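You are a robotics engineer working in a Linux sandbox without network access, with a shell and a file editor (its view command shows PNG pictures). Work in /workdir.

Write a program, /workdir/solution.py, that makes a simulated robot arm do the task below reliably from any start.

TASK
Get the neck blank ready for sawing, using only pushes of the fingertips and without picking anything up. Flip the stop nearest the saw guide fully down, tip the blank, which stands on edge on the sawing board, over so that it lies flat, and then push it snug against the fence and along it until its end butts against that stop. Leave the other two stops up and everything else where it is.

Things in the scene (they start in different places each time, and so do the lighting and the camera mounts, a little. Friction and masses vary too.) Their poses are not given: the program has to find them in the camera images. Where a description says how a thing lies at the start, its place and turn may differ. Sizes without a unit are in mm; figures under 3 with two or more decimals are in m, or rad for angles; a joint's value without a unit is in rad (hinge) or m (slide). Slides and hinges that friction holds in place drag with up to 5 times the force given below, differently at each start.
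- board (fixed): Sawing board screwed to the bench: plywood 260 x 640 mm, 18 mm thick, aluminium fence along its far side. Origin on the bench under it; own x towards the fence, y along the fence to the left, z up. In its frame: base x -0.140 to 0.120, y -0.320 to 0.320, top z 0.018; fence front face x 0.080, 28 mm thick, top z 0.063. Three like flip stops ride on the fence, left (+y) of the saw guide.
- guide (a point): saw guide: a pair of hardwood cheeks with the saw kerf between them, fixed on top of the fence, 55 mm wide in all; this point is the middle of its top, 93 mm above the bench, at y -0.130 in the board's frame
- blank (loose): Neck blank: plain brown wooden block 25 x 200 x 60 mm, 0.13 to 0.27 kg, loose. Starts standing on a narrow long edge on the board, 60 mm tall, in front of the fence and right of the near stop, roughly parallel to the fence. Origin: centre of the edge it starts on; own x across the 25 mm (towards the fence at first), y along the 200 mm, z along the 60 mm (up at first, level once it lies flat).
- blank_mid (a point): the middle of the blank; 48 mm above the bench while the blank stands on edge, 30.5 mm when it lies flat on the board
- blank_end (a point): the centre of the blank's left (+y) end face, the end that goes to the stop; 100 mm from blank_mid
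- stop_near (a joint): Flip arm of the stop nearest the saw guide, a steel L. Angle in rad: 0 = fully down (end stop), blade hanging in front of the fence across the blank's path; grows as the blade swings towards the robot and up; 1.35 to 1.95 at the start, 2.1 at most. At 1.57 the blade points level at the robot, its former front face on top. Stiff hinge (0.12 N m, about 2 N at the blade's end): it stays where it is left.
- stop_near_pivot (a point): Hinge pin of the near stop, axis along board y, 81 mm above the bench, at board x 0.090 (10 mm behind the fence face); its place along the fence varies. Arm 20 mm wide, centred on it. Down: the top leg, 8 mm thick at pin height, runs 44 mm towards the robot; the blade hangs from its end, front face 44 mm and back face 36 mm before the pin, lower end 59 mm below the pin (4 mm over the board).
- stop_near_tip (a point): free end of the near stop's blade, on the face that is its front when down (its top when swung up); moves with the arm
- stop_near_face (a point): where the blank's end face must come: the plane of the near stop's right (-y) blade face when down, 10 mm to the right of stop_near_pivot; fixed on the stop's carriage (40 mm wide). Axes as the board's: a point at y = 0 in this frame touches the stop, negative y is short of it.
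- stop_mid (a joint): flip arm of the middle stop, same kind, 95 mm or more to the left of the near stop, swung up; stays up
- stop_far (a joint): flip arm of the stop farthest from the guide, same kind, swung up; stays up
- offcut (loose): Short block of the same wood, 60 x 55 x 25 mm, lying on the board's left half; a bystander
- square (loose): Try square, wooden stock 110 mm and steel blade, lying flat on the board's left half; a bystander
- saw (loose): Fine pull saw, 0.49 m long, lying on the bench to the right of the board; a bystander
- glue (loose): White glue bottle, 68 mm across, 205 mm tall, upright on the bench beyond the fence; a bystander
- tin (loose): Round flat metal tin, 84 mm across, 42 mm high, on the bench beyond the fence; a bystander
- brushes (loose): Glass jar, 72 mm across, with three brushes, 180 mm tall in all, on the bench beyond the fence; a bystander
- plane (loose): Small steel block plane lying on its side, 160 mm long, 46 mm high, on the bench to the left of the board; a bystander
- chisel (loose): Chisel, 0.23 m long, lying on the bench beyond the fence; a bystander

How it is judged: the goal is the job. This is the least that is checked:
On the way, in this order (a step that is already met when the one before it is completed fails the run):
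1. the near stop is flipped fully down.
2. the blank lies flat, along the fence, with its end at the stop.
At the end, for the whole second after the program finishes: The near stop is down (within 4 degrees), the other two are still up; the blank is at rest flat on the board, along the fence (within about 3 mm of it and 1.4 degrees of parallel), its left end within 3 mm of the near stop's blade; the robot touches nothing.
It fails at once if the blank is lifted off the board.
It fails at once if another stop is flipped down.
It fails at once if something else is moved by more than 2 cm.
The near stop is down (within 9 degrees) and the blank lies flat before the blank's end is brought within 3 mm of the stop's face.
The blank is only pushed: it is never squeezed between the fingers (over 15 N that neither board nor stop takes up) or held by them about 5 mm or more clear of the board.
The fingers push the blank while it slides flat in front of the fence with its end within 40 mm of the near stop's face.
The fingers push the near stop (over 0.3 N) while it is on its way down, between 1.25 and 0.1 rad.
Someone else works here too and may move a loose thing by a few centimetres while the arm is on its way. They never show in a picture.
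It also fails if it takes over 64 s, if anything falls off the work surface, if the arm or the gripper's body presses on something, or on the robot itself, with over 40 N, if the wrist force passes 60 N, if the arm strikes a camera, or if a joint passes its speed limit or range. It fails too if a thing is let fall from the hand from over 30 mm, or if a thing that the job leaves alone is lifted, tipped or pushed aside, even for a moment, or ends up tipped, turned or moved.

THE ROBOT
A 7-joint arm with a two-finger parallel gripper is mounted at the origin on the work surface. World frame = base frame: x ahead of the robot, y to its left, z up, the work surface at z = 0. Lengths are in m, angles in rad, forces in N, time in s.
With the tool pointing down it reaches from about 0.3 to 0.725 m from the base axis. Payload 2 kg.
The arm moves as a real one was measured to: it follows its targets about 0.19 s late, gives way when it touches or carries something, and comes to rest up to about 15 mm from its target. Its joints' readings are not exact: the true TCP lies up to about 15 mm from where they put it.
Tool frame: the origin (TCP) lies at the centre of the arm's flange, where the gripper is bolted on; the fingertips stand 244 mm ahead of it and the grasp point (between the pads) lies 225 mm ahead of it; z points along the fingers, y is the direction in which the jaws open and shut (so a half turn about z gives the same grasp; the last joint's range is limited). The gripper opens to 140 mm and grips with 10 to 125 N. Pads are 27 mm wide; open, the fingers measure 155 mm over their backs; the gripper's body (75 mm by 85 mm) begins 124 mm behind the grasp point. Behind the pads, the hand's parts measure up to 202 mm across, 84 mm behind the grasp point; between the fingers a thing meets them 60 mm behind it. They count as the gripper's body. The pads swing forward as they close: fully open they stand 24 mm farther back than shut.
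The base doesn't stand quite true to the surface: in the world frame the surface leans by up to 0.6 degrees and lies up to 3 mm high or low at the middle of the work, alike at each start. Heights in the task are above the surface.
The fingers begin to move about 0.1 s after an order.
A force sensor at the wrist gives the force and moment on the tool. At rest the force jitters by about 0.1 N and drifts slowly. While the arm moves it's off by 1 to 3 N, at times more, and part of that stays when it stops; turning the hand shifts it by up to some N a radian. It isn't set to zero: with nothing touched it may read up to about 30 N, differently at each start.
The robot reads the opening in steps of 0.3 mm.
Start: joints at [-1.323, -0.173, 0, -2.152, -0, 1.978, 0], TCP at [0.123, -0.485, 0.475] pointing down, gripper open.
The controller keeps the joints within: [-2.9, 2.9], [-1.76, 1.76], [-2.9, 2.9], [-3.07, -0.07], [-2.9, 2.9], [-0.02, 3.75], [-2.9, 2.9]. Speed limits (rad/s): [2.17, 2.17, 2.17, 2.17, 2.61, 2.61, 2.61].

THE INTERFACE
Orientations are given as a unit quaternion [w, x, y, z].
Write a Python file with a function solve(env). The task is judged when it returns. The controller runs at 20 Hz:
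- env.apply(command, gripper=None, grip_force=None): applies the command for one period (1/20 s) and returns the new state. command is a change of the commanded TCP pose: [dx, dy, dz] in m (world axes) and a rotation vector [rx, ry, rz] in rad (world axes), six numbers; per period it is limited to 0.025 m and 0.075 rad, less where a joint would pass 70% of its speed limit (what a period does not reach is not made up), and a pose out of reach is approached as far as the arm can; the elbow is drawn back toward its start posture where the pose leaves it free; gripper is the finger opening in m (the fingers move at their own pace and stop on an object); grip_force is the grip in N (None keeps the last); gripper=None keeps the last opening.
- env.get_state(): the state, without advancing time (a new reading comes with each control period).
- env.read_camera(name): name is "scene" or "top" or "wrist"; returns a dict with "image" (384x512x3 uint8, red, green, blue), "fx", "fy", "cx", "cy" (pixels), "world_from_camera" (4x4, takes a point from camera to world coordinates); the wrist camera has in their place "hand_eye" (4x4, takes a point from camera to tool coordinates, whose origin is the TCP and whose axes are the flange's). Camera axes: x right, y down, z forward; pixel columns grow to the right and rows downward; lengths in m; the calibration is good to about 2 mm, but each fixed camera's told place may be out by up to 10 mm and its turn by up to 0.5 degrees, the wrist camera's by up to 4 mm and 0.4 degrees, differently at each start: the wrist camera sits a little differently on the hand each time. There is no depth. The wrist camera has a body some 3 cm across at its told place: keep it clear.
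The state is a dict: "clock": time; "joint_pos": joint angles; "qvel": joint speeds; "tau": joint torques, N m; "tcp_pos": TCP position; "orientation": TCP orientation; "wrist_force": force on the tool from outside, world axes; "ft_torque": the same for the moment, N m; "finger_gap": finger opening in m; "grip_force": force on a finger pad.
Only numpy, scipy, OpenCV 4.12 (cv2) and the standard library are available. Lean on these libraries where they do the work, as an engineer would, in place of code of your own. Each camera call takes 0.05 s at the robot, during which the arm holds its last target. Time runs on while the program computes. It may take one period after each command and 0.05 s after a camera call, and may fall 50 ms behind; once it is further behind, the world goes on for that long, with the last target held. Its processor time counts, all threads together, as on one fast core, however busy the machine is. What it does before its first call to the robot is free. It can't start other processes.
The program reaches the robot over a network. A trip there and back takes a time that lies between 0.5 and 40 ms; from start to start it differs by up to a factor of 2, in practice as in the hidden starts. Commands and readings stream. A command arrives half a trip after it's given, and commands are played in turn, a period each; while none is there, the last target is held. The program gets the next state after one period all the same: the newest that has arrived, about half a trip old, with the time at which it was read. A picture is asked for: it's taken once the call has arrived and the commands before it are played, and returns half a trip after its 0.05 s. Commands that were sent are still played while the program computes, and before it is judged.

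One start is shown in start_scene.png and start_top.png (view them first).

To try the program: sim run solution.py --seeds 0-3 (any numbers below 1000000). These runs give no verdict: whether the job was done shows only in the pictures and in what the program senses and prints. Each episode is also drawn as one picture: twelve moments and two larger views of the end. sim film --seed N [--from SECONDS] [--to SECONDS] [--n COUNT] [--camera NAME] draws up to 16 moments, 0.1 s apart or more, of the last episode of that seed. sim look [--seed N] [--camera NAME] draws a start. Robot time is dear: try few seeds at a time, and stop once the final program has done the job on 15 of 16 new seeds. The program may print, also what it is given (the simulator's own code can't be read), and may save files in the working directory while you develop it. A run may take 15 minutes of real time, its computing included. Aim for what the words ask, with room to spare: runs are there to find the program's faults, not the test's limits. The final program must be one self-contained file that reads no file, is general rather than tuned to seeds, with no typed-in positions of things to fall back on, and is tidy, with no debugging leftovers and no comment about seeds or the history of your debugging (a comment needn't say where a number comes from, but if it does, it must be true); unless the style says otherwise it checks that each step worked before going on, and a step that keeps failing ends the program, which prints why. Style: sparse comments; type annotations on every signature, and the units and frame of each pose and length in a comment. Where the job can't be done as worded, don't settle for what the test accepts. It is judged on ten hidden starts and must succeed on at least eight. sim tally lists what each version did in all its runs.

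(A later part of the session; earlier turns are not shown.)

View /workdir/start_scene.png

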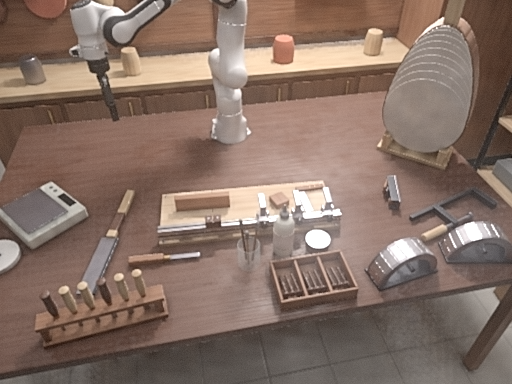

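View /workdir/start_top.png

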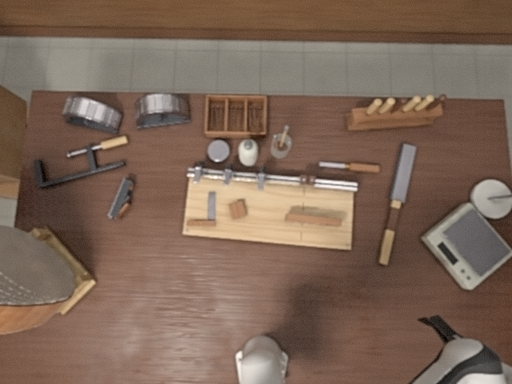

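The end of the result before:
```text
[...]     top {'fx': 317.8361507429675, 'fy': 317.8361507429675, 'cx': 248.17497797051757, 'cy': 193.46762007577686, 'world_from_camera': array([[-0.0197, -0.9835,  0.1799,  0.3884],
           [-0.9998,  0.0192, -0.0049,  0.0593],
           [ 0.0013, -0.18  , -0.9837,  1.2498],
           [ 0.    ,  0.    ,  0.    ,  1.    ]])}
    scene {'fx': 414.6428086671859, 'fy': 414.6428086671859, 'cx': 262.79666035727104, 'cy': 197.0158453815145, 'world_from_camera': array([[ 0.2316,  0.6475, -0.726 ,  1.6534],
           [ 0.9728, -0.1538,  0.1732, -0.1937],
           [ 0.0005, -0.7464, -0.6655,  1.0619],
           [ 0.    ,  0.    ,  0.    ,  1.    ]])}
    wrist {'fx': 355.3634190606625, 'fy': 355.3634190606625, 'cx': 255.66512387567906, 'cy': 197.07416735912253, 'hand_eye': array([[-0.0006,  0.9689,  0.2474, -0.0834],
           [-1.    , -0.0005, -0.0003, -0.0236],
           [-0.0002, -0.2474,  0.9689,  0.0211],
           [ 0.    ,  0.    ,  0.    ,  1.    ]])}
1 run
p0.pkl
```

```bash
cd /workdir; for s in 4 5 6 7 8 9 10 11 12 13 14 15; do sim look --seed $s --camera top >/dev/null; done; python3 -c "
import cv2,numpy as np
a=[cv2.imread(f'pics/look_{i}.png') for i in range(6,18)]
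t=[cv2.resize(x[110:290,140:400],None,fx=2,fy=2,interpolation=cv2.INTER_CUBIC) for x in a]
cv2.imwrite('m.png',np.vstack([np.hstack(t[i:i+3]) for i in range(0,12,3)]))
for x in a:
  l=cv2.cvtColor(cv2.GaussianBlur(x,(0,0),1),cv2.COLOR_BGR2HSV); print(l[225,270],x[225,270],l[290,330],x[290,330])
"
```

View /workdir/m.png

```text
[ 15 106 147] [ 86 117 148] [ 10  83 145] [ 99 115 146]
[ 17  81 223] [154 195 226] [ 11  93 112] [ 71  86 112]
[ 17  86 183] [121 156 183] [ 11  86 140] [ 94 112 140]
[ 14  84 210] [144 178 213] [ 10 112 107] [ 63  78 110]
[ 18  92 167] [107 142 167] [ 10  91 129] [ 83  98 129]
[ 18  90 219] [144 190 221] [ 10 109 117] [ 64  81 114]
[ 17  79 227] [158 197 228] [ 9 94 98] [ 66  77 102]
[ 18  86 198] [133 174 200] [ 12  71 157] [111 128 156]
[ 19  84 207] [139 182 207] [ 11  73 115] [ 80  92 114]
[ 14 109 162] [ 90 121 159] [ 10  94 108] [ 65  78 105]
[ 17  85 188] [125 161 189] [ 11  90 105] [ 70  83 107]
[ 17  82 212] [142 179 209] [ 10  98 115] [ 74  89 118]
```

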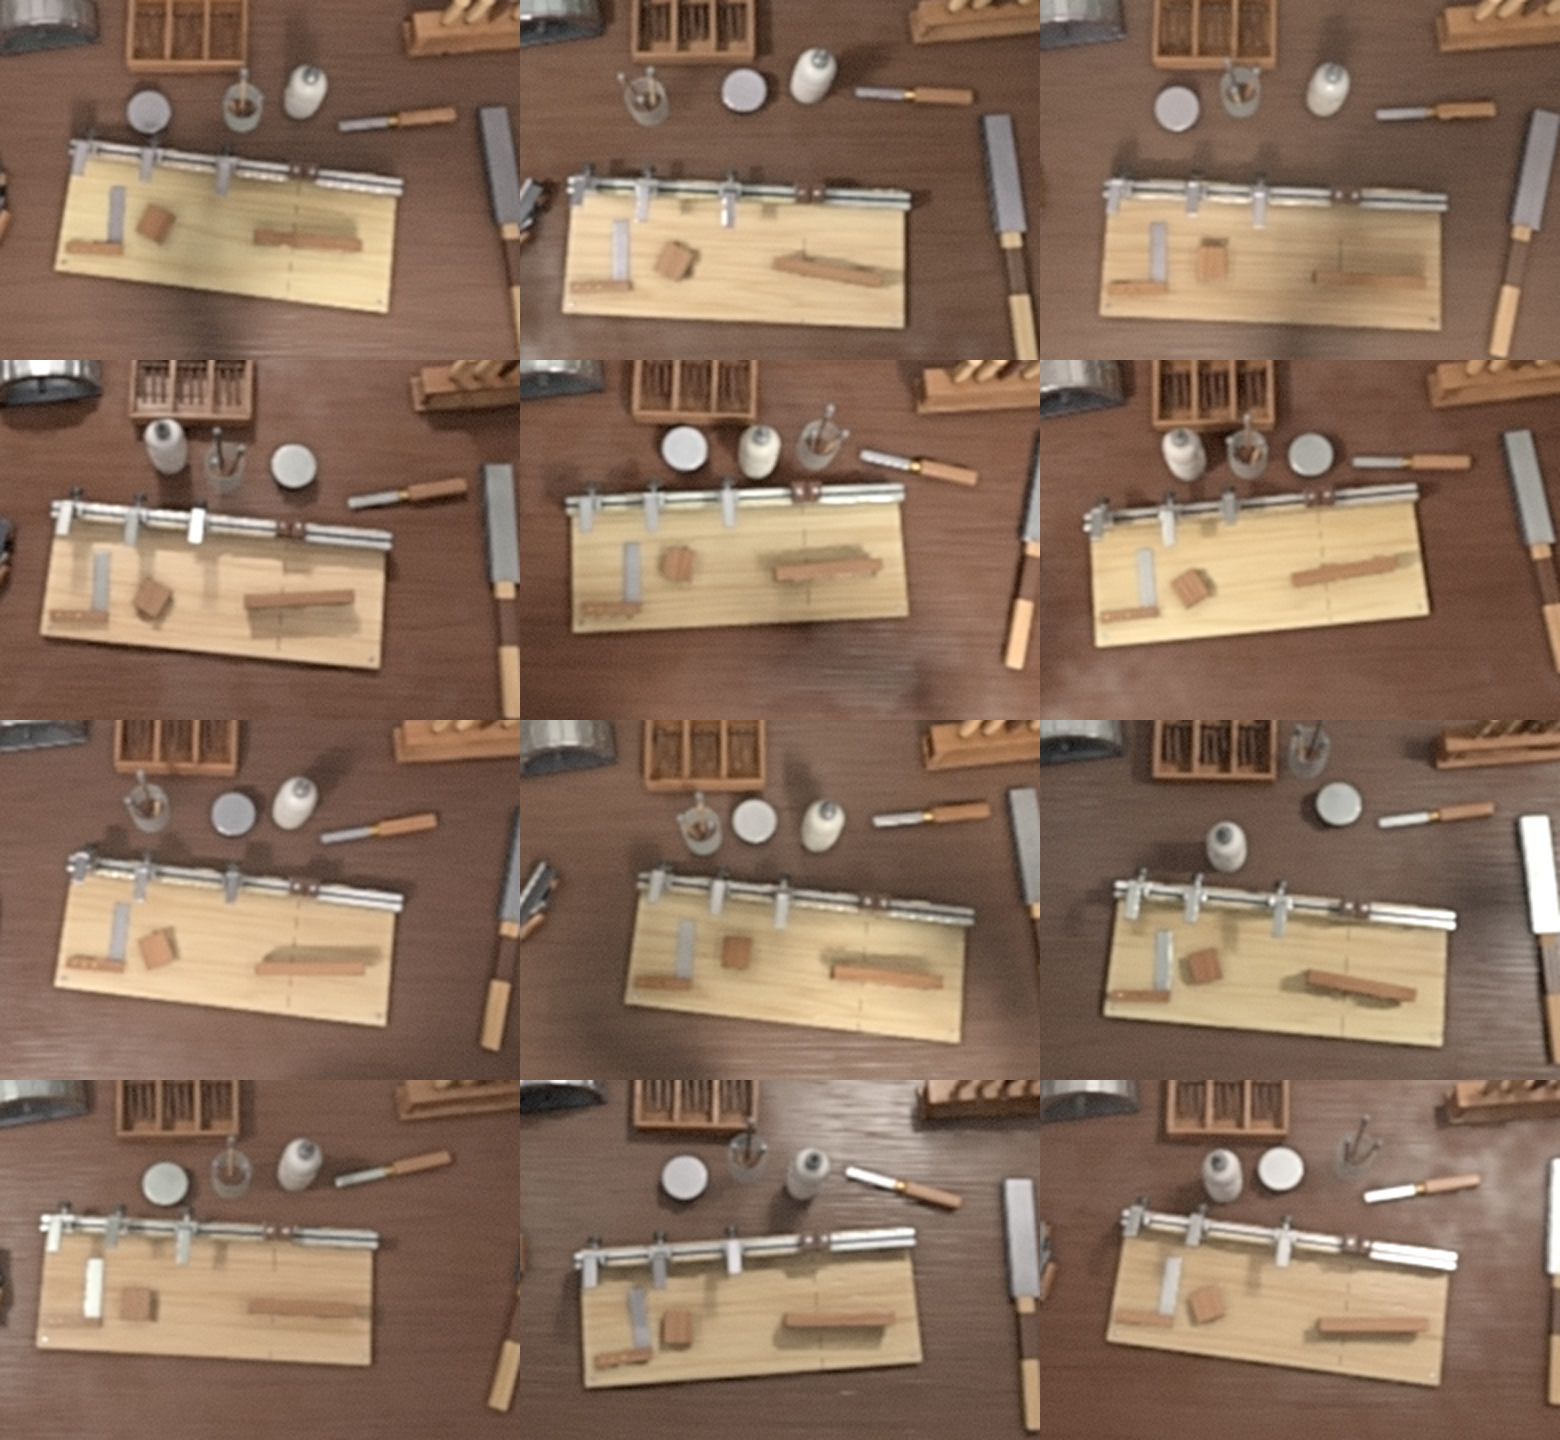

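```bash
cd /workdir; cat > ex.py <<'E'
import numpy as np, cv2, pickle
from scipy.spatial.transform import Rotation as Rot
def pose(x,y,z,yaw):
    T=np.eye(4); T[:3,:3]=Rot.from_euler('z',yaw).as_matrix(); T[:3,3]=x,y,z; return T
def project(c,T,p):
    q=(p-T[:3,3])@T[:3,:3]
    return np.stack([c['fx']*q[...,0]/q[...,2]+c['cx'],c['fy']*q[...,1]/q[...,2]+c['cy']],-1)
def coarse(c):
    im=c['image'].astype(np.float32); f=im[...,1]-im[...,2]+0.2*im[...,1]
    s=0.004; gx,gy=np.meshgrid(np.arange(0.2,0.9,s),np.arange(-0.6,0.6,s),indexing='ij')
    best=(-1e9,)
    for yaw in np.radians(np.arange(-20,20.1,1)):
        R=pose(0,0,0,yaw)[:3,:3]
        p=np.stack([gx,gy,0*gx+0.018],-1)@R.T
        uv=project(c,c['world_from_camera'],p).astype(np.float32)
        r=cv2.remap(f,uv,None,cv2.INTER_LINEAR,borderMode=cv2.BORDER_REPLICATE)
        a=cv2.blur(r,(160,3)); b=cv2.blur(r,(3,50))
        sh=lambda m,i,j:np.roll(m,(-i,-j),(0,1))
        sc=sh(a,-33,0)-sh(a,-37,0)+0.5*(sh(b,-10,78)-sh(b,-10,82)+sh(b,-10,-78)-sh(b,-10,-82))
        sc=sc[40:-20,85:-85]; i,j=np.unravel_index(sc.argmax(),sc.shape)
        if sc[i,j]>best[0]: best=(sc[i,j],p[i+40,j+85],yaw)
    return best
def solve(env):
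    np.set_printoptions(precision=4,suppress=True)
    D={'log':[],'im':[]}
    c=env.read_camera('top'); D['top']=c
    sc,p,yaw=coarse(c); print(sc,p,yaw); B=pose(p[0],p[1],0,yaw); D['B']=B
    S={'s':env.get_state()}
    q=S['s']['orientation']; S['R']=Rot.from_quat(q,scalar_first=True); S['p']=S['s']['tcp_pos'].copy()
    def step(p,R,g=None):
        S['s']=env.apply(np.r_[p-S['p'],(R*S['R'].inv()).as_rotvec()],g); S['p']=p.copy(); S['R']=R
        D['log'].append((p.copy(),R.as_quat(),S['s']))
    Rd=Rot.from_euler('z',yaw)*Rot.from_euler('x',np.pi)
    def go(b,T,g=None,w=0.8):
        p1=(B@np.r_[b,1])[:3]+[0,0,0.244]; p0=S['p'].copy(); R0=S['R']; rv=(Rd*R0.inv()).as_rotvec(); n=int(T*20)
        for k in range(1,n+1):
            u=0.5-0.5*np.cos(np.pi*k/n); step(p0+u*(p1-p0),Rot.from_rotvec(u*rv)*R0,g)
        for k in range(int(w*20)): step(p1,Rd)
        print(round(S['s']['clock'],2),b,S['s']['tcp_pos']-p1,np.degrees((Rot.from_quat(S['s']['orientation'],scalar_first=True)*Rd.inv()).as_rotvec()),S['s']['wrist_force'],S['s']['joint_pos'])
    def snap(): D['im'].append((env.read_camera('wrist'),env.get_state()))
    go([-0.03,-0.08,0.24],3); snap()
    go([-0.03,-0.08,0.24],0.1,0.0,1.5); snap()
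    go([-0.0,0.03,0.18],1); snap()
    go([-0.08,0.0,0.12],1); snap()
    go([-0.08,-0.17,0.12],1.5); snap()
    go([-0.08,-0.17,0.12],0.1,0.09,1.0); snap()
    go([-0.10,0.02,0.12],1.5,0.0); snap()
    go([-0.10,0.02,0.05],1); snap()
    f0=S['s']['wrist_force'].copy()
    for k in range(100):
        step(S['p']-[0,0,0.001],Rd)
        if S['s']['wrist_force'][2]-f0[2]>12: break
    for k in range(10): step(S['p'],Rd)
    snap(); D['sc']=env.read_camera('scene')
    go([-0.10,0.02,0.12],1)
    pickle.dump(D,open('/workdir/d/ex_%d.pkl'%int(abs(p[0])*1e4),'wb'))
E
python3 -c "
import ex,pickle,cv2,numpy as np,time
c=pickle.load(open('d/p0.pkl','rb'))['top'];t=time.time();print(ex.coarse(c),time.time()-t)
for i in [1,2,3]+list(range(6,18)):
  c['image']=cv2.imread(f'pics/look_{i}.png')[...,::-1];print(ex.coarse(c))
"
```

```text
(np.float32(84.460045), array([0.46799431, 0.06149251, 0.018     ]), np.float64(0.12217304763960307)) 0.09695887565612793
(np.float32(84.460045), array([0.46799431, 0.06149251, 0.018     ]), np.float64(0.12217304763960307))
(np.float32(81.487305), array([ 0.48374328, -0.0356712 ,  0.018     ]), np.float64(-0.13962634015954636))
(np.float32(76.048325), array([0.54903349, 0.05442633, 0.018     ]), np.float64(-0.017453292519943295))
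(np.float32(78.0291), array([0.51356911, 0.03284464, 0.018     ]), np.float64(-0.13962634015954636))
(np.float32(71.31357), array([0.4613068 , 0.05996694, 0.018     ]), np.float64(-0.06981317007977318))
(np.float32(52.80824), array([0.45809654, 0.02806354, 0.018     ]), np.float64(-0.05235987755982989))
(np.float32(68.788536), array([0.51486758, 0.05768339, 0.018     ]), np.float64(-0.12217304763960307))
(np.float32(65.599396), array([0.56639761, 0.05580098, 0.018     ]), np.float64(0.03490658503988659))
(np.float32(89.98363), array([0.55352951, 0.05474562, 0.018     ]), np.float64(0.06981317007977318))
(np.float32(73.69237), array([0.52204795, 0.03569232, 0.018     ]), np.float64(-0.13962634015954636))
(np.float32(65.66453), array([ 0.48832527, -0.06055102,  0.018     ]), np.float64(-0.13962634015954636))
(np.float32(78.557755), array([0.47610416, 0.01431197, 0.018     ]), np.float64(-0.10471975511965978))
(np.float32(57.410233), array([0.54250706, 0.0743377 , 0.018     ]), np.float64(-0.06981317007977318))
(np.float32(68.04097), array([0.50688512, 0.0345757 , 0.018     ]), np.float64(0.05235987755982989))
(np.float32(64.887924), array([0.52798991, 0.00952141, 0.018     ]), np.float64(-0.15707963267948966))
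```

```bash
cd /workdir; sim run ex.py --seeds 1; ls d pics
```

```text
seed 1: ran (22.62 s)
  peaks (forces smoothed over 0.04 s; joint_speed as a share of its limit): {'wrist_N': 9.88, 'joint_speed': 0.24}
  printed:
    84.460045 [0.468  0.0615 0.018 ] 0.12217304763960307
    3.86 [-0.03, -0.08, 0.24] [-0.004  -0.0005 -0.0006] [0.6632 0.4949 0.0707] [ 2.7934 -9.8581 -6.4883] [-0.3524 -0.3595  0.27   -2.2984  0.1122  1.939  -0.2638]
    5.52 [-0.03, -0.08, 0.24] [-0.0038 -0.0009 -0.0007] [0.7806 0.5365 0.5571] [  2.715  -10.2566  -6.1238] [-0.223  -0.3491  0.1532 -2.2984  0.0698  1.9417 -0.2367]
    7.38 [-0.0, 0.03, 0.18] [-0.0001 -0.0019  0.001 ] [0.7063 0.8391 0.5179] [  2.6718 -10.4248  -5.9535] [-0.0085 -0.2158  0.1886 -2.3212  0.0633  2.0959  0.0122]
    9.24 [-0.08, 0.0, 0.12] [ 0.0063  0.0004 -0.0011] [ 0.3644  1.327  -0.7118] [  2.6472 -10.2921  -5.9089] [ 0.0536 -0.3582  0.0774 -2.633   0.047   2.2531 -0.014 ]
    11.6 [-0.08, -0.17, 0.12] [-0.0027  0.0025  0.0003] [ 0.4263  0.4616 -0.6175] [  2.8008 -10.2986  -6.0716] [-0.139  -0.2879 -0.1354 -2.5646 -0.0434  2.269  -0.3521]
    12.76 [-0.08, -0.17, 0.12] [-0.0029  0.0021  0.0006] [-0.2113  0.6079 -0.3982] [  2.4761 -10.2661  -5.456 ] [-0.1796 -0.2871 -0.0951 -2.5646 -0.0434  2.269  -0.3579]
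    15.12 [-0.1, 0.02, 0.12] [ 0.0076 -0.0011 -0.002 ] [-0.1296  0.2304  0.7484] [  2.509  -10.7408  -5.882 ] [ 0.0404 -0.4238  0.1427 -2.6947  0.0744  2.269  -0.0127]
    16.98 [-0.1, 0.02, 0.05] [ 0.0016 -0.0018  0.0011] [0.4616 0.8603 0.3756] [  2.6336 -10.6188  -5.8166] [ 0.0959 -0.2877  0.0923 -2.7795  0.0598  2.4788  0.0081]
    21.31 [-0.1, 0.02, 0.12] [ 0.0039 -0.0009 -0.0032] [ 0.7308 -0.6132  0.4611] [  2.5258 -10.8864  -5.7175] [ 0.1481 -0.4338  0.0343 -2.7144  0.0335  2.2933  0.0272]
seed 1 drawn, picture: /workdir/pics/film_2_1.png
1 run
d:
ex_4679.pkl
p0.pkl

pics:
film_2_1.png
look_1.png
look_10.png
look_11.png
look_12.png
look_13.png
look_14.png
look_15.png
look_16.png
look_17.png
look_2.png
look_3.png
look_4.png
look_5.png
look_6.png
look_7.png
look_8.png
look_9.png
```

```bash
cd /workdir; python3 -c "
import pickle,cv2,numpy as np
np.set_printoptions(precision=1,suppress=True,linewidth=150)
D=pickle.load(open('d/ex_4679.pkl','rb'))
t=[c['image'][...,::-1] for c,s in D['im']]
cv2.imwrite('m.png',np.vstack([np.hstack(t[i:i+3]) for i in range(0,9,3)]))
cv2.imwrite('m2.png',np.vstack([cv2.resize(t[i],None,fx=2.5,fy=2.5,interpolation=cv2.INTER_CUBIC) for i in (0,3)]))
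from scipy.spatial.transform import Rotation as R
for p,q,s in D['log'][-125:]:
  r=R.from_quat(s['orientation'],scalar_first=True)
  print(round(s['clock'],2),p*1000,(s['tcp_pos']-p)*1000,(s['tcp_pos']+r.apply([0,0,.244]))*1000,s['wrist_force'])
"
```

View /workdir/m.png

View /workdir/m2.png

View /workdir/pics/film_2_1.png

```text
14.88 [366.3  69.2 364. ] [ 7.8 -1.3 -2.2] [373.2  66.1 117.8] [  2.9 -10.3  -6.1]
14.93 [366.3  69.2 364. ] [ 7.7 -1.3 -2.1] [373.2  66.4 117.9] [  2.6 -10.4  -6.1]
14.97 [366.3  69.2 364. ] [ 7.7 -1.3 -2.1] [373.1  66.6 117.9] [  2.7 -10.4  -5.9]
15.03 [366.3  69.2 364. ] [ 7.7 -1.2 -2.1] [373.1  66.9 117.9] [  2.8 -10.9  -6.1]
15.07 [366.3  69.2 364. ] [ 7.6 -1.2 -2.1] [373.   67.2 117.9] [  2.9 -10.3  -6. ]
15.12 [366.3  69.2 364. ] [ 7.6 -1.1 -2. ] [372.9  67.5 118. ] [  2.5 -10.7  -5.9]
15.23 [366.3  69.2 363.6] [ 7.5 -1.  -1.6] [372.8  68.1 118. ] [  2.4 -10.4  -6.1]
15.28 [366.3  69.2 362.3] [ 7.5 -0.9 -0.3] [372.7  68.3 118. ] [  2.6 -10.4  -6.5]
15.33 [366.3  69.2 360.2] [ 7.4 -0.9  1.8] [372.6  68.5 118. ] [  2.7 -10.6  -6.4]
15.38 [366.3  69.2 357.3] [ 7.3 -0.9  4.5] [372.4  68.7 117.8] [  3.3 -10.9  -5.8]
15.43 [366.3  69.2 353.7] [ 7.  -0.9  7.7] [371.9  68.8 117.4] [  2.8 -10.7  -5.3]
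15.48 [366.3  69.2 349.6] [ 6.5 -1.  11.1] [370.9  68.8 116.7] [  3.  -11.   -5.5]
15.53 [366.3  69.2 344.9] [ 5.7 -1.1 14.6] [369.5  68.7 115.5] [  2.5 -10.1  -5.9]
15.58 [366.3  69.2 339.8] [ 4.8 -1.2 18. ] [368.4  68.6 113.9] [  2.2 -11.   -6.2]
15.63 [366.3  69.2 334.5] [ 3.9 -1.4 21.1] [367.8  68.6 111.6] [  2.1 -10.8  -5.9]
15.68 [366.3  69.2 329. ] [ 3.1 -1.5 23.5] [367.4  68.6 108.5] [ 2.4 -9.8 -6.5]
15.73 [366.3  69.2 323.5] [ 2.4 -1.6 25. ] [367.2  68.7 104.6] [ 2.5 -9.4 -6.5]
15.78 [366.3  69.2 318.2] [ 1.8 -1.7 25.8] [366.9  68.7 100. ] [  2.7 -10.3  -6.9]
15.83 [366.3  69.2 313.1] [ 1.3 -1.7 25.8] [366.6  68.8  94.9] [  2.7 -10.8  -6.2]
15.88 [366.3  69.2 308.4] [ 0.9 -1.8 25. ] [366.4  68.9  89.4] [  2.3 -10.5  -5.9]
15.93 [366.3  69.2 304.3] [ 0.6 -1.8 23.6] [366.1  69.   83.9] [  2.8 -10.1  -5.4]
15.98 [366.3  69.2 300.7] [ 0.4 -1.9 21.7] [365.8  69.1  78.4] [  2.6 -11.   -6. ]
16.03 [366.3  69.2 297.8] [ 0.4 -1.9 19.3] [365.5  69.2  73.1] [  1.9 -10.9  -6.3]
16.08 [366.3  69.2 295.7] [ 0.4 -2.  16.4] [365.3  69.2  68.2] [  2.2 -11.7  -7.2]
16.13 [366.3  69.2 294.4] [ 0.5 -2.  13.3] [365.1  69.1  63.7] [  1.6 -10.9  -7.2]
16.18 [366.3  69.2 294. ] [ 0.6 -2.   9.9] [364.8  69.1  59.9] [ 1.7 -9.6 -6.4]
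16.23 [366.3  69.2 294. ] [ 0.9 -2.   6.8] [364.7  69.1  56.8] [ 2.5 -9.8 -6.7]
16.28 [366.3  69.2 294. ] [ 1.1 -2.   4.4] [364.5  69.2  54.4] [ 2.7 -9.9 -7. ]
16.33 [366.3  69.2 294. ] [ 1.4 -1.9  2.7] [364.4  69.2  52.7] [  3.  -10.3  -6.1]
16.38 [366.3  69.2 294. ] [ 1.5 -1.9  1.6] [364.3  69.2  51.7] [  3.  -10.6  -6.4]
16.43 [366.3  69.2 294. ] [ 1.6 -1.9  1.1] [364.1  69.2  51.1] [  2.8 -10.6  -6.1]
16.48 [366.3  69.2 294. ] [ 1.6 -1.9  0.9] [364.1  69.2  50.9] [  2.6 -10.8  -6. ]
16.53 [366.3  69.2 294. ] [ 1.6 -1.9  0.9] [364.1  69.2  51. ] [  2.7 -10.4  -6.1]
16.58 [366.3  69.2 294. ] [ 1.6 -1.9  1. ] [364.2  69.3  51. ] [  2.7 -10.6  -6.1]
16.63 [366.3  69.2 294. ] [ 1.6 -1.8  1. ] [364.2  69.3  51. ] [  2.9 -10.5  -6.1]
16.68 [366.3  69.2 294. ] [ 1.6 -1.8  1. ] [364.2  69.3  51. ] [  2.7 -10.5  -5.9]
16.73 [366.3  69.2 294. ] [ 1.6 -1.8  1. ] [364.2  69.3  51. ] [  2.7 -10.6  -5.8]
16.78 [366.3  69.2 294. ] [ 1.6 -1.8  1. ] [364.2  69.4  51. ] [  2.5 -10.5  -6. ]
16.83 [366.3  69.2 294. ] [ 1.6 -1.8  1. ] [364.2  69.4  51.1] [  2.6 -10.6  -6.2]
16.88 [366.3  69.2 294. ] [ 1.6 -1.8  1. ] [364.2  69.4  51.1] [  2.7 -10.7  -6. ]
16.93 [366.3  69.2 294. ] [ 1.6 -1.8  1. ] [364.2  69.3  51.1] [  2.8 -10.5  -6. ]
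16.98 [366.3  69.2 294. ] [ 1.6 -1.8  1.1] [364.2  69.3  51.1] [  2.6 -10.6  -5.8]
17.09 [366.3  69.2 293. ] [ 1.6 -1.8  2.1] [364.2  69.3  51.1] [  2.5 -10.6  -6. ]
17.14 [366.3  69.2 292. ] [ 1.6 -1.8  3.1] [364.2  69.4  51.1] [  2.6 -10.6  -6. ]
17.19 [366.3  69.2 291. ] [ 1.6 -1.8  4.1] [364.3  69.4  51.2] [  2.5 -10.2  -6.3]
17.24 [366.3  69.2 290. ] [ 1.7 -1.7  5.1] [364.6  69.4  51.2] [  2.7 -10.5  -6.2]
17.29 [366.3  69.2 289. ] [ 1.8 -1.7  6. ] [364.9  69.4  51.1] [  2.7 -10.7  -5.8]
17.34 [366.3  69.2 288. ] [ 2.  -1.7  6.7] [365.2  69.5  50.8] [  2.6 -10.8  -6.7]
17.39 [366.3  69.2 287. ] [ 2.1 -1.7  7.2] [365.5  69.5  50.2] [  2.9 -10.9  -6.4]
17.44 [366.3  69.2 286. ] [ 2.2 -1.6  7.5] [365.6  69.5  49.5] [  2.7 -10.5  -5.8]
17.49 [366.3  69.2 285. ] [ 2.2 -1.6  7.5] [365.7  69.5  48.6] [  3.2 -10.6  -6. ]
17.54 [366.3  69.2 284. ] [ 2.2 -1.7  7.5] [365.7  69.5  47.5] [ 2.8 -9.9 -5.9]
17.59 [366.3  69.2 283. ] [ 2.2 -1.7  7.4] [365.7  69.5  46.4] [  2.8 -10.   -6.1]
17.64 [366.3  69.2 282. ] [ 2.2 -1.7  7.3] [365.7  69.5  45.3] [  2.4 -10.3  -6.3]
17.69 [366.3  69.2 281. ] [ 2.2 -1.7  7.2] [365.6  69.4  44.2] [ 2.9 -9.7 -6.3]
17.74 [366.3  69.2 280. ] [ 2.2 -1.7  7.1] [365.6  69.4  43.1] [ 2.7 -9.3 -6.2]
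17.79 [366.3  69.2 279. ] [ 2.2 -1.7  7. ] [365.6  69.4  42.1] [  2.9 -10.   -6.1]
17.84 [366.3  69.2 278. ] [ 2.2 -1.7  7. ] [365.6  69.4  41. ] [ 2.9 -9.7 -5.7]
17.89 [366.3  69.2 277. ] [ 2.3 -1.7  7. ] [365.6  69.4  40. ] [ 3.2 -9.8 -5.5]
17.94 [366.3  69.2 276. ] [ 2.3 -1.7  7. ] [365.6  69.4  39. ] [  3.2 -10.   -5.9]
17.99 [366.3  69.2 275. ] [ 2.3 -1.7  7. ] [365.7  69.4  38. ] [  2.6 -10.3  -6. ]
18.04 [366.3  69.2 274. ] [ 2.3 -1.7  7. ] [365.7  69.4  37. ] [ 2.6 -9.9 -6.1]
18.09 [366.3  69.2 273. ] [ 2.3 -1.7  7. ] [365.7  69.4  36. ] [  3.2 -10.7  -5.9]
18.14 [366.3  69.2 272. ] [ 2.3 -1.7  7. ] [365.7  69.4  35. ] [  3.  -10.6  -6. ]
18.19 [366.3  69.2 271. ] [ 2.4 -1.7  7. ] [365.7  69.4  34. ] [  3.2 -10.5  -5.4]
18.24 [366.3  69.2 270. ] [ 2.4 -1.7  7. ] [365.7  69.4  33. ] [  3.1 -10.4  -5.4]
18.29 [366.3  69.2 269. ] [ 2.4 -1.7  7. ] [365.7  69.4  32. ] [  3.  -10.6  -6.1]
18.34 [366.3  69.2 268. ] [ 2.4 -1.7  7. ] [365.7  69.3  31. ] [  3.2 -10.4  -5.7]
18.39 [366.3  69.2 267. ] [ 2.4 -1.7  7. ] [365.8  69.3  30. ] [  3.3 -10.6  -6. ]
18.44 [366.3  69.2 266. ] [ 2.4 -1.7  7. ] [365.8  69.3  29. ] [  2.5 -10.2  -5.4]
18.49 [366.3  69.2 265. ] [ 2.4 -1.7  7. ] [365.8  69.3  28. ] [  2.1 -10.3  -5.6]
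18.54 [366.3  69.2 264. ] [ 2.4 -1.7  7. ] [365.8  69.3  27. ] [  2.2 -10.5  -5.5]
18.59 [366.3  69.2 263. ] [ 2.4 -1.7  7. ] [365.8  69.3  26. ] [  2.5 -10.1  -6.3]
18.64 [366.3  69.2 262. ] [ 2.4 -1.7  7. ] [365.8  69.3  25. ] [  3.  -10.7  -5.7]
18.69 [366.3  69.2 261. ] [ 2.4 -1.7  7. ] [365.8  69.3  24. ] [  3.2 -10.8  -5.8]
18.74 [366.3  69.2 260. ] [ 2.4 -1.7  7. ] [365.8  69.3  23. ] [  2.6 -10.8  -5.9]
18.79 [366.3  69.2 259. ] [ 2.4 -1.7  7. ] [365.8  69.3  22. ] [  2.6 -10.3  -5.9]
18.84 [366.3  69.2 258. ] [ 2.4 -1.7  7. ] [365.9  69.3  21. ] [  2.7 -10.2  -5.9]
18.89 [366.3  69.2 257. ] [ 2.5 -1.7  7.2] [366.   69.2  20.2] [ -2.2 -11.2  10.2]
18.94 [366.3  69.2 257. ] [ 2.5 -1.7  7.3] [366.   69.3  20.3] [ -1.1 -11.7   3.5]
18.99 [366.3  69.2 257. ] [ 2.5 -1.7  7.3] [366.   69.3  20.3] [ -1.  -11.3   2.9]
19.04 [366.3  69.2 257. ] [ 2.5 -1.7  7.3] [366.   69.3  20.3] [ -1.  -11.6   2.8]
19.09 [366.3  69.2 257. ] [ 2.5 -1.7  7.3] [366.   69.3  20.3] [ -1.  -11.6   2.9]
19.14 [366.3  69.2 257. ] [ 2.5 -1.7  7.3] [366.   69.3  20.3] [ -0.8 -11.6   2.8]
19.19 [366.3  69.2 257. ] [ 2.5 -1.7  7.3] [366.   69.3  20.3] [ -0.8 -11.4   2.6]
19.24 [366.3  69.2 257. ] [ 2.5 -1.7  7.3] [366.   69.3  20.3] [ -0.8 -11.2   2.6]
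19.29 [366.3  69.2 257. ] [ 2.5 -1.7  7.3] [366.   69.3  20.3] [ -0.7 -11.4   2.4]
19.34 [366.3  69.2 257. ] [ 2.5 -1.7  7.3] [366.   69.3  20.3] [ -0.8 -11.4   2.3]
19.39 [366.3  69.2 257. ] [ 2.5 -1.7  7.3] [366.   69.3  20.3] [ -0.6 -11.5   2.2]
19.56 [366.3  69.2 257.7] [ 2.5 -1.7  6.7] [366.   69.3  20.3] [ -0.6 -11.5   2.1]
19.61 [366.3  69.2 259.6] [ 2.5 -1.7  4.7] [366.   69.3  20.3] [ -0.6 -11.5   2.1]
19.66 [366.3  69.2 262.8] [ 2.5 -1.7  1.5] [366.   69.3  20.3] [ -0.7 -11.6   2.2]
19.71 [366.3  69.2 267.2] [ 2.5 -1.7 -2.9] [366.   69.3  20.3] [ -0.6 -11.6   2. ]
19.76 [366.3  69.2 272.7] [ 2.5 -1.7 -8.3] [366.   69.3  20.4] [ -0.2 -11.5  -0.1]
19.81 [366.3  69.2 279.1] [  2.5  -1.7 -14.6] [366.1  69.3  20.5] [  2.4 -11.6  -4.5]
19.86 [366.3  69.2 286.2] [  2.6  -1.7 -21.4] [366.4  69.4  20.8] [  2.8 -11.1  -6.7]
19.91 [366.3  69.2 294. ] [  2.8  -1.6 -28.2] [367.2  69.6  21.8] [  3.  -10.6  -6.8]
19.96 [366.3  69.2 302.1] [  3.2  -1.5 -34.2] [368.1  69.8  23.9] [  2.7 -10.3  -6.7]
20.01 [366.3  69.2 310.5] [  3.6  -1.4 -39. ] [368.5  69.9  27.5] [  2.3 -10.8  -7.3]
20.06 [366.3  69.2 318.9] [  4.3  -1.2 -42.2] [368.7  70.1  32.7] [  0.7 -10.1  -6.7]
20.11 [366.3  69.2 327. ] [  5.1  -1.  -43.8] [369.2  70.3  39.3] [ 2.1 -9.9 -7.5]
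20.16 [366.3  69.2 334.8] [  6.   -0.8 -43.7] [369.8  70.5  47.1] [ 2.1 -9.6 -5.5]
20.21 [366.3  69.2 341.9] [  6.7  -0.6 -42.2] [370.6  70.7  55.8] [ 2.4 -9.  -5.8]
20.26 [366.3  69.2 348.3] [  7.3  -0.4 -39.5] [371.4  71.   64.9] [ 4.  -9.4 -6.1]
20.31 [366.3  69.2 353.8] [  7.5  -0.3 -35.8] [372.   71.2  74. ] [  2.8 -10.6  -6.8]
20.36 [366.3  69.2 358.2] [  7.5  -0.3 -31.4] [372.5  71.4  82.8] [  2.5 -10.1  -5.2]
20.41 [366.3  69.2 361.4] [  7.3  -0.3 -26.5] [372.8  71.5  90.9] [  2.3 -10.1  -6.1]
20.46 [366.3  69.2 363.3] [  6.9  -0.3 -21.3] [373.   71.6  98.1] [  4.1 -10.6  -6.8]
20.51 [366.3  69.2 364. ] [  6.3  -0.4 -15.8] [373.1  71.7 104.2] [  3.6 -10.   -4.8]
20.56 [366.3  69.2 364. ] [  5.7  -0.4 -10.9] [373.2  71.7 109.1] [  2.7 -10.9  -5.1]
20.61 [366.3  69.2 364. ] [ 5.1 -0.5 -7.3] [373.2  71.7 112.7] [  2.2 -11.7  -5.4]
20.66 [366.3  69.2 364. ] [ 4.5 -0.7 -5. ] [373.1  71.7 115. ] [  2.3 -11.3  -5.4]
20.71 [366.3  69.2 364. ] [ 4.1 -0.7 -3.7] [373.   71.6 116.3] [  2.8 -10.7  -5.2]
20.76 [366.3  69.2 364. ] [ 4.  -0.8 -3.2] [373.   71.6 116.8] [  2.3 -10.8  -5.2]
20.81 [366.3  69.2 364. ] [ 3.9 -0.8 -3.2] [373.   71.5 116.9] [  2.5 -10.9  -5.9]
20.86 [366.3  69.2 364. ] [ 3.9 -0.8 -3.2] [372.9  71.5 116.9] [  2.5 -11.   -6. ]
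20.91 [366.3  69.2 364. ] [ 3.9 -0.9 -3.2] [372.8  71.4 116.8] [  2.4 -10.9  -6. ]
20.96 [366.3  69.2 364. ] [ 3.9 -0.9 -3.2] [372.8  71.4 116.8] [  2.5 -10.6  -6. ]
21.01 [366.3  69.2 364. ] [ 3.9 -0.9 -3.2] [372.8  71.4 116.8] [  2.4 -10.7  -5.9]
21.06 [366.3  69.2 364. ] [ 3.9 -0.9 -3.2] [372.8  71.4 116.8] [  2.5 -10.7  -5.7]
21.11 [366.3  69.2 364. ] [ 3.9 -0.9 -3.2] [372.8  71.4 116.8] [  2.5 -10.9  -5.9]
21.16 [366.3  69.2 364. ] [ 3.9 -0.9 -3.2] [372.8  71.4 116.8] [  2.5 -10.8  -5.8]
21.21 [366.3  69.2 364. ] [ 3.9 -0.9 -3.2] [372.8  71.4 116.8] [  2.5 -10.8  -5.6]
21.26 [366.3  69.2 364. ] [ 3.9 -0.9 -3.2] [372.8  71.4 116.8] [  2.6 -10.7  -5.9]
21.31 [366.3  69.2 364. ] [ 3.9 -0.9 -3.2] [372.8  71.4 116.8] [  2.5 -10.9  -5.7]
```

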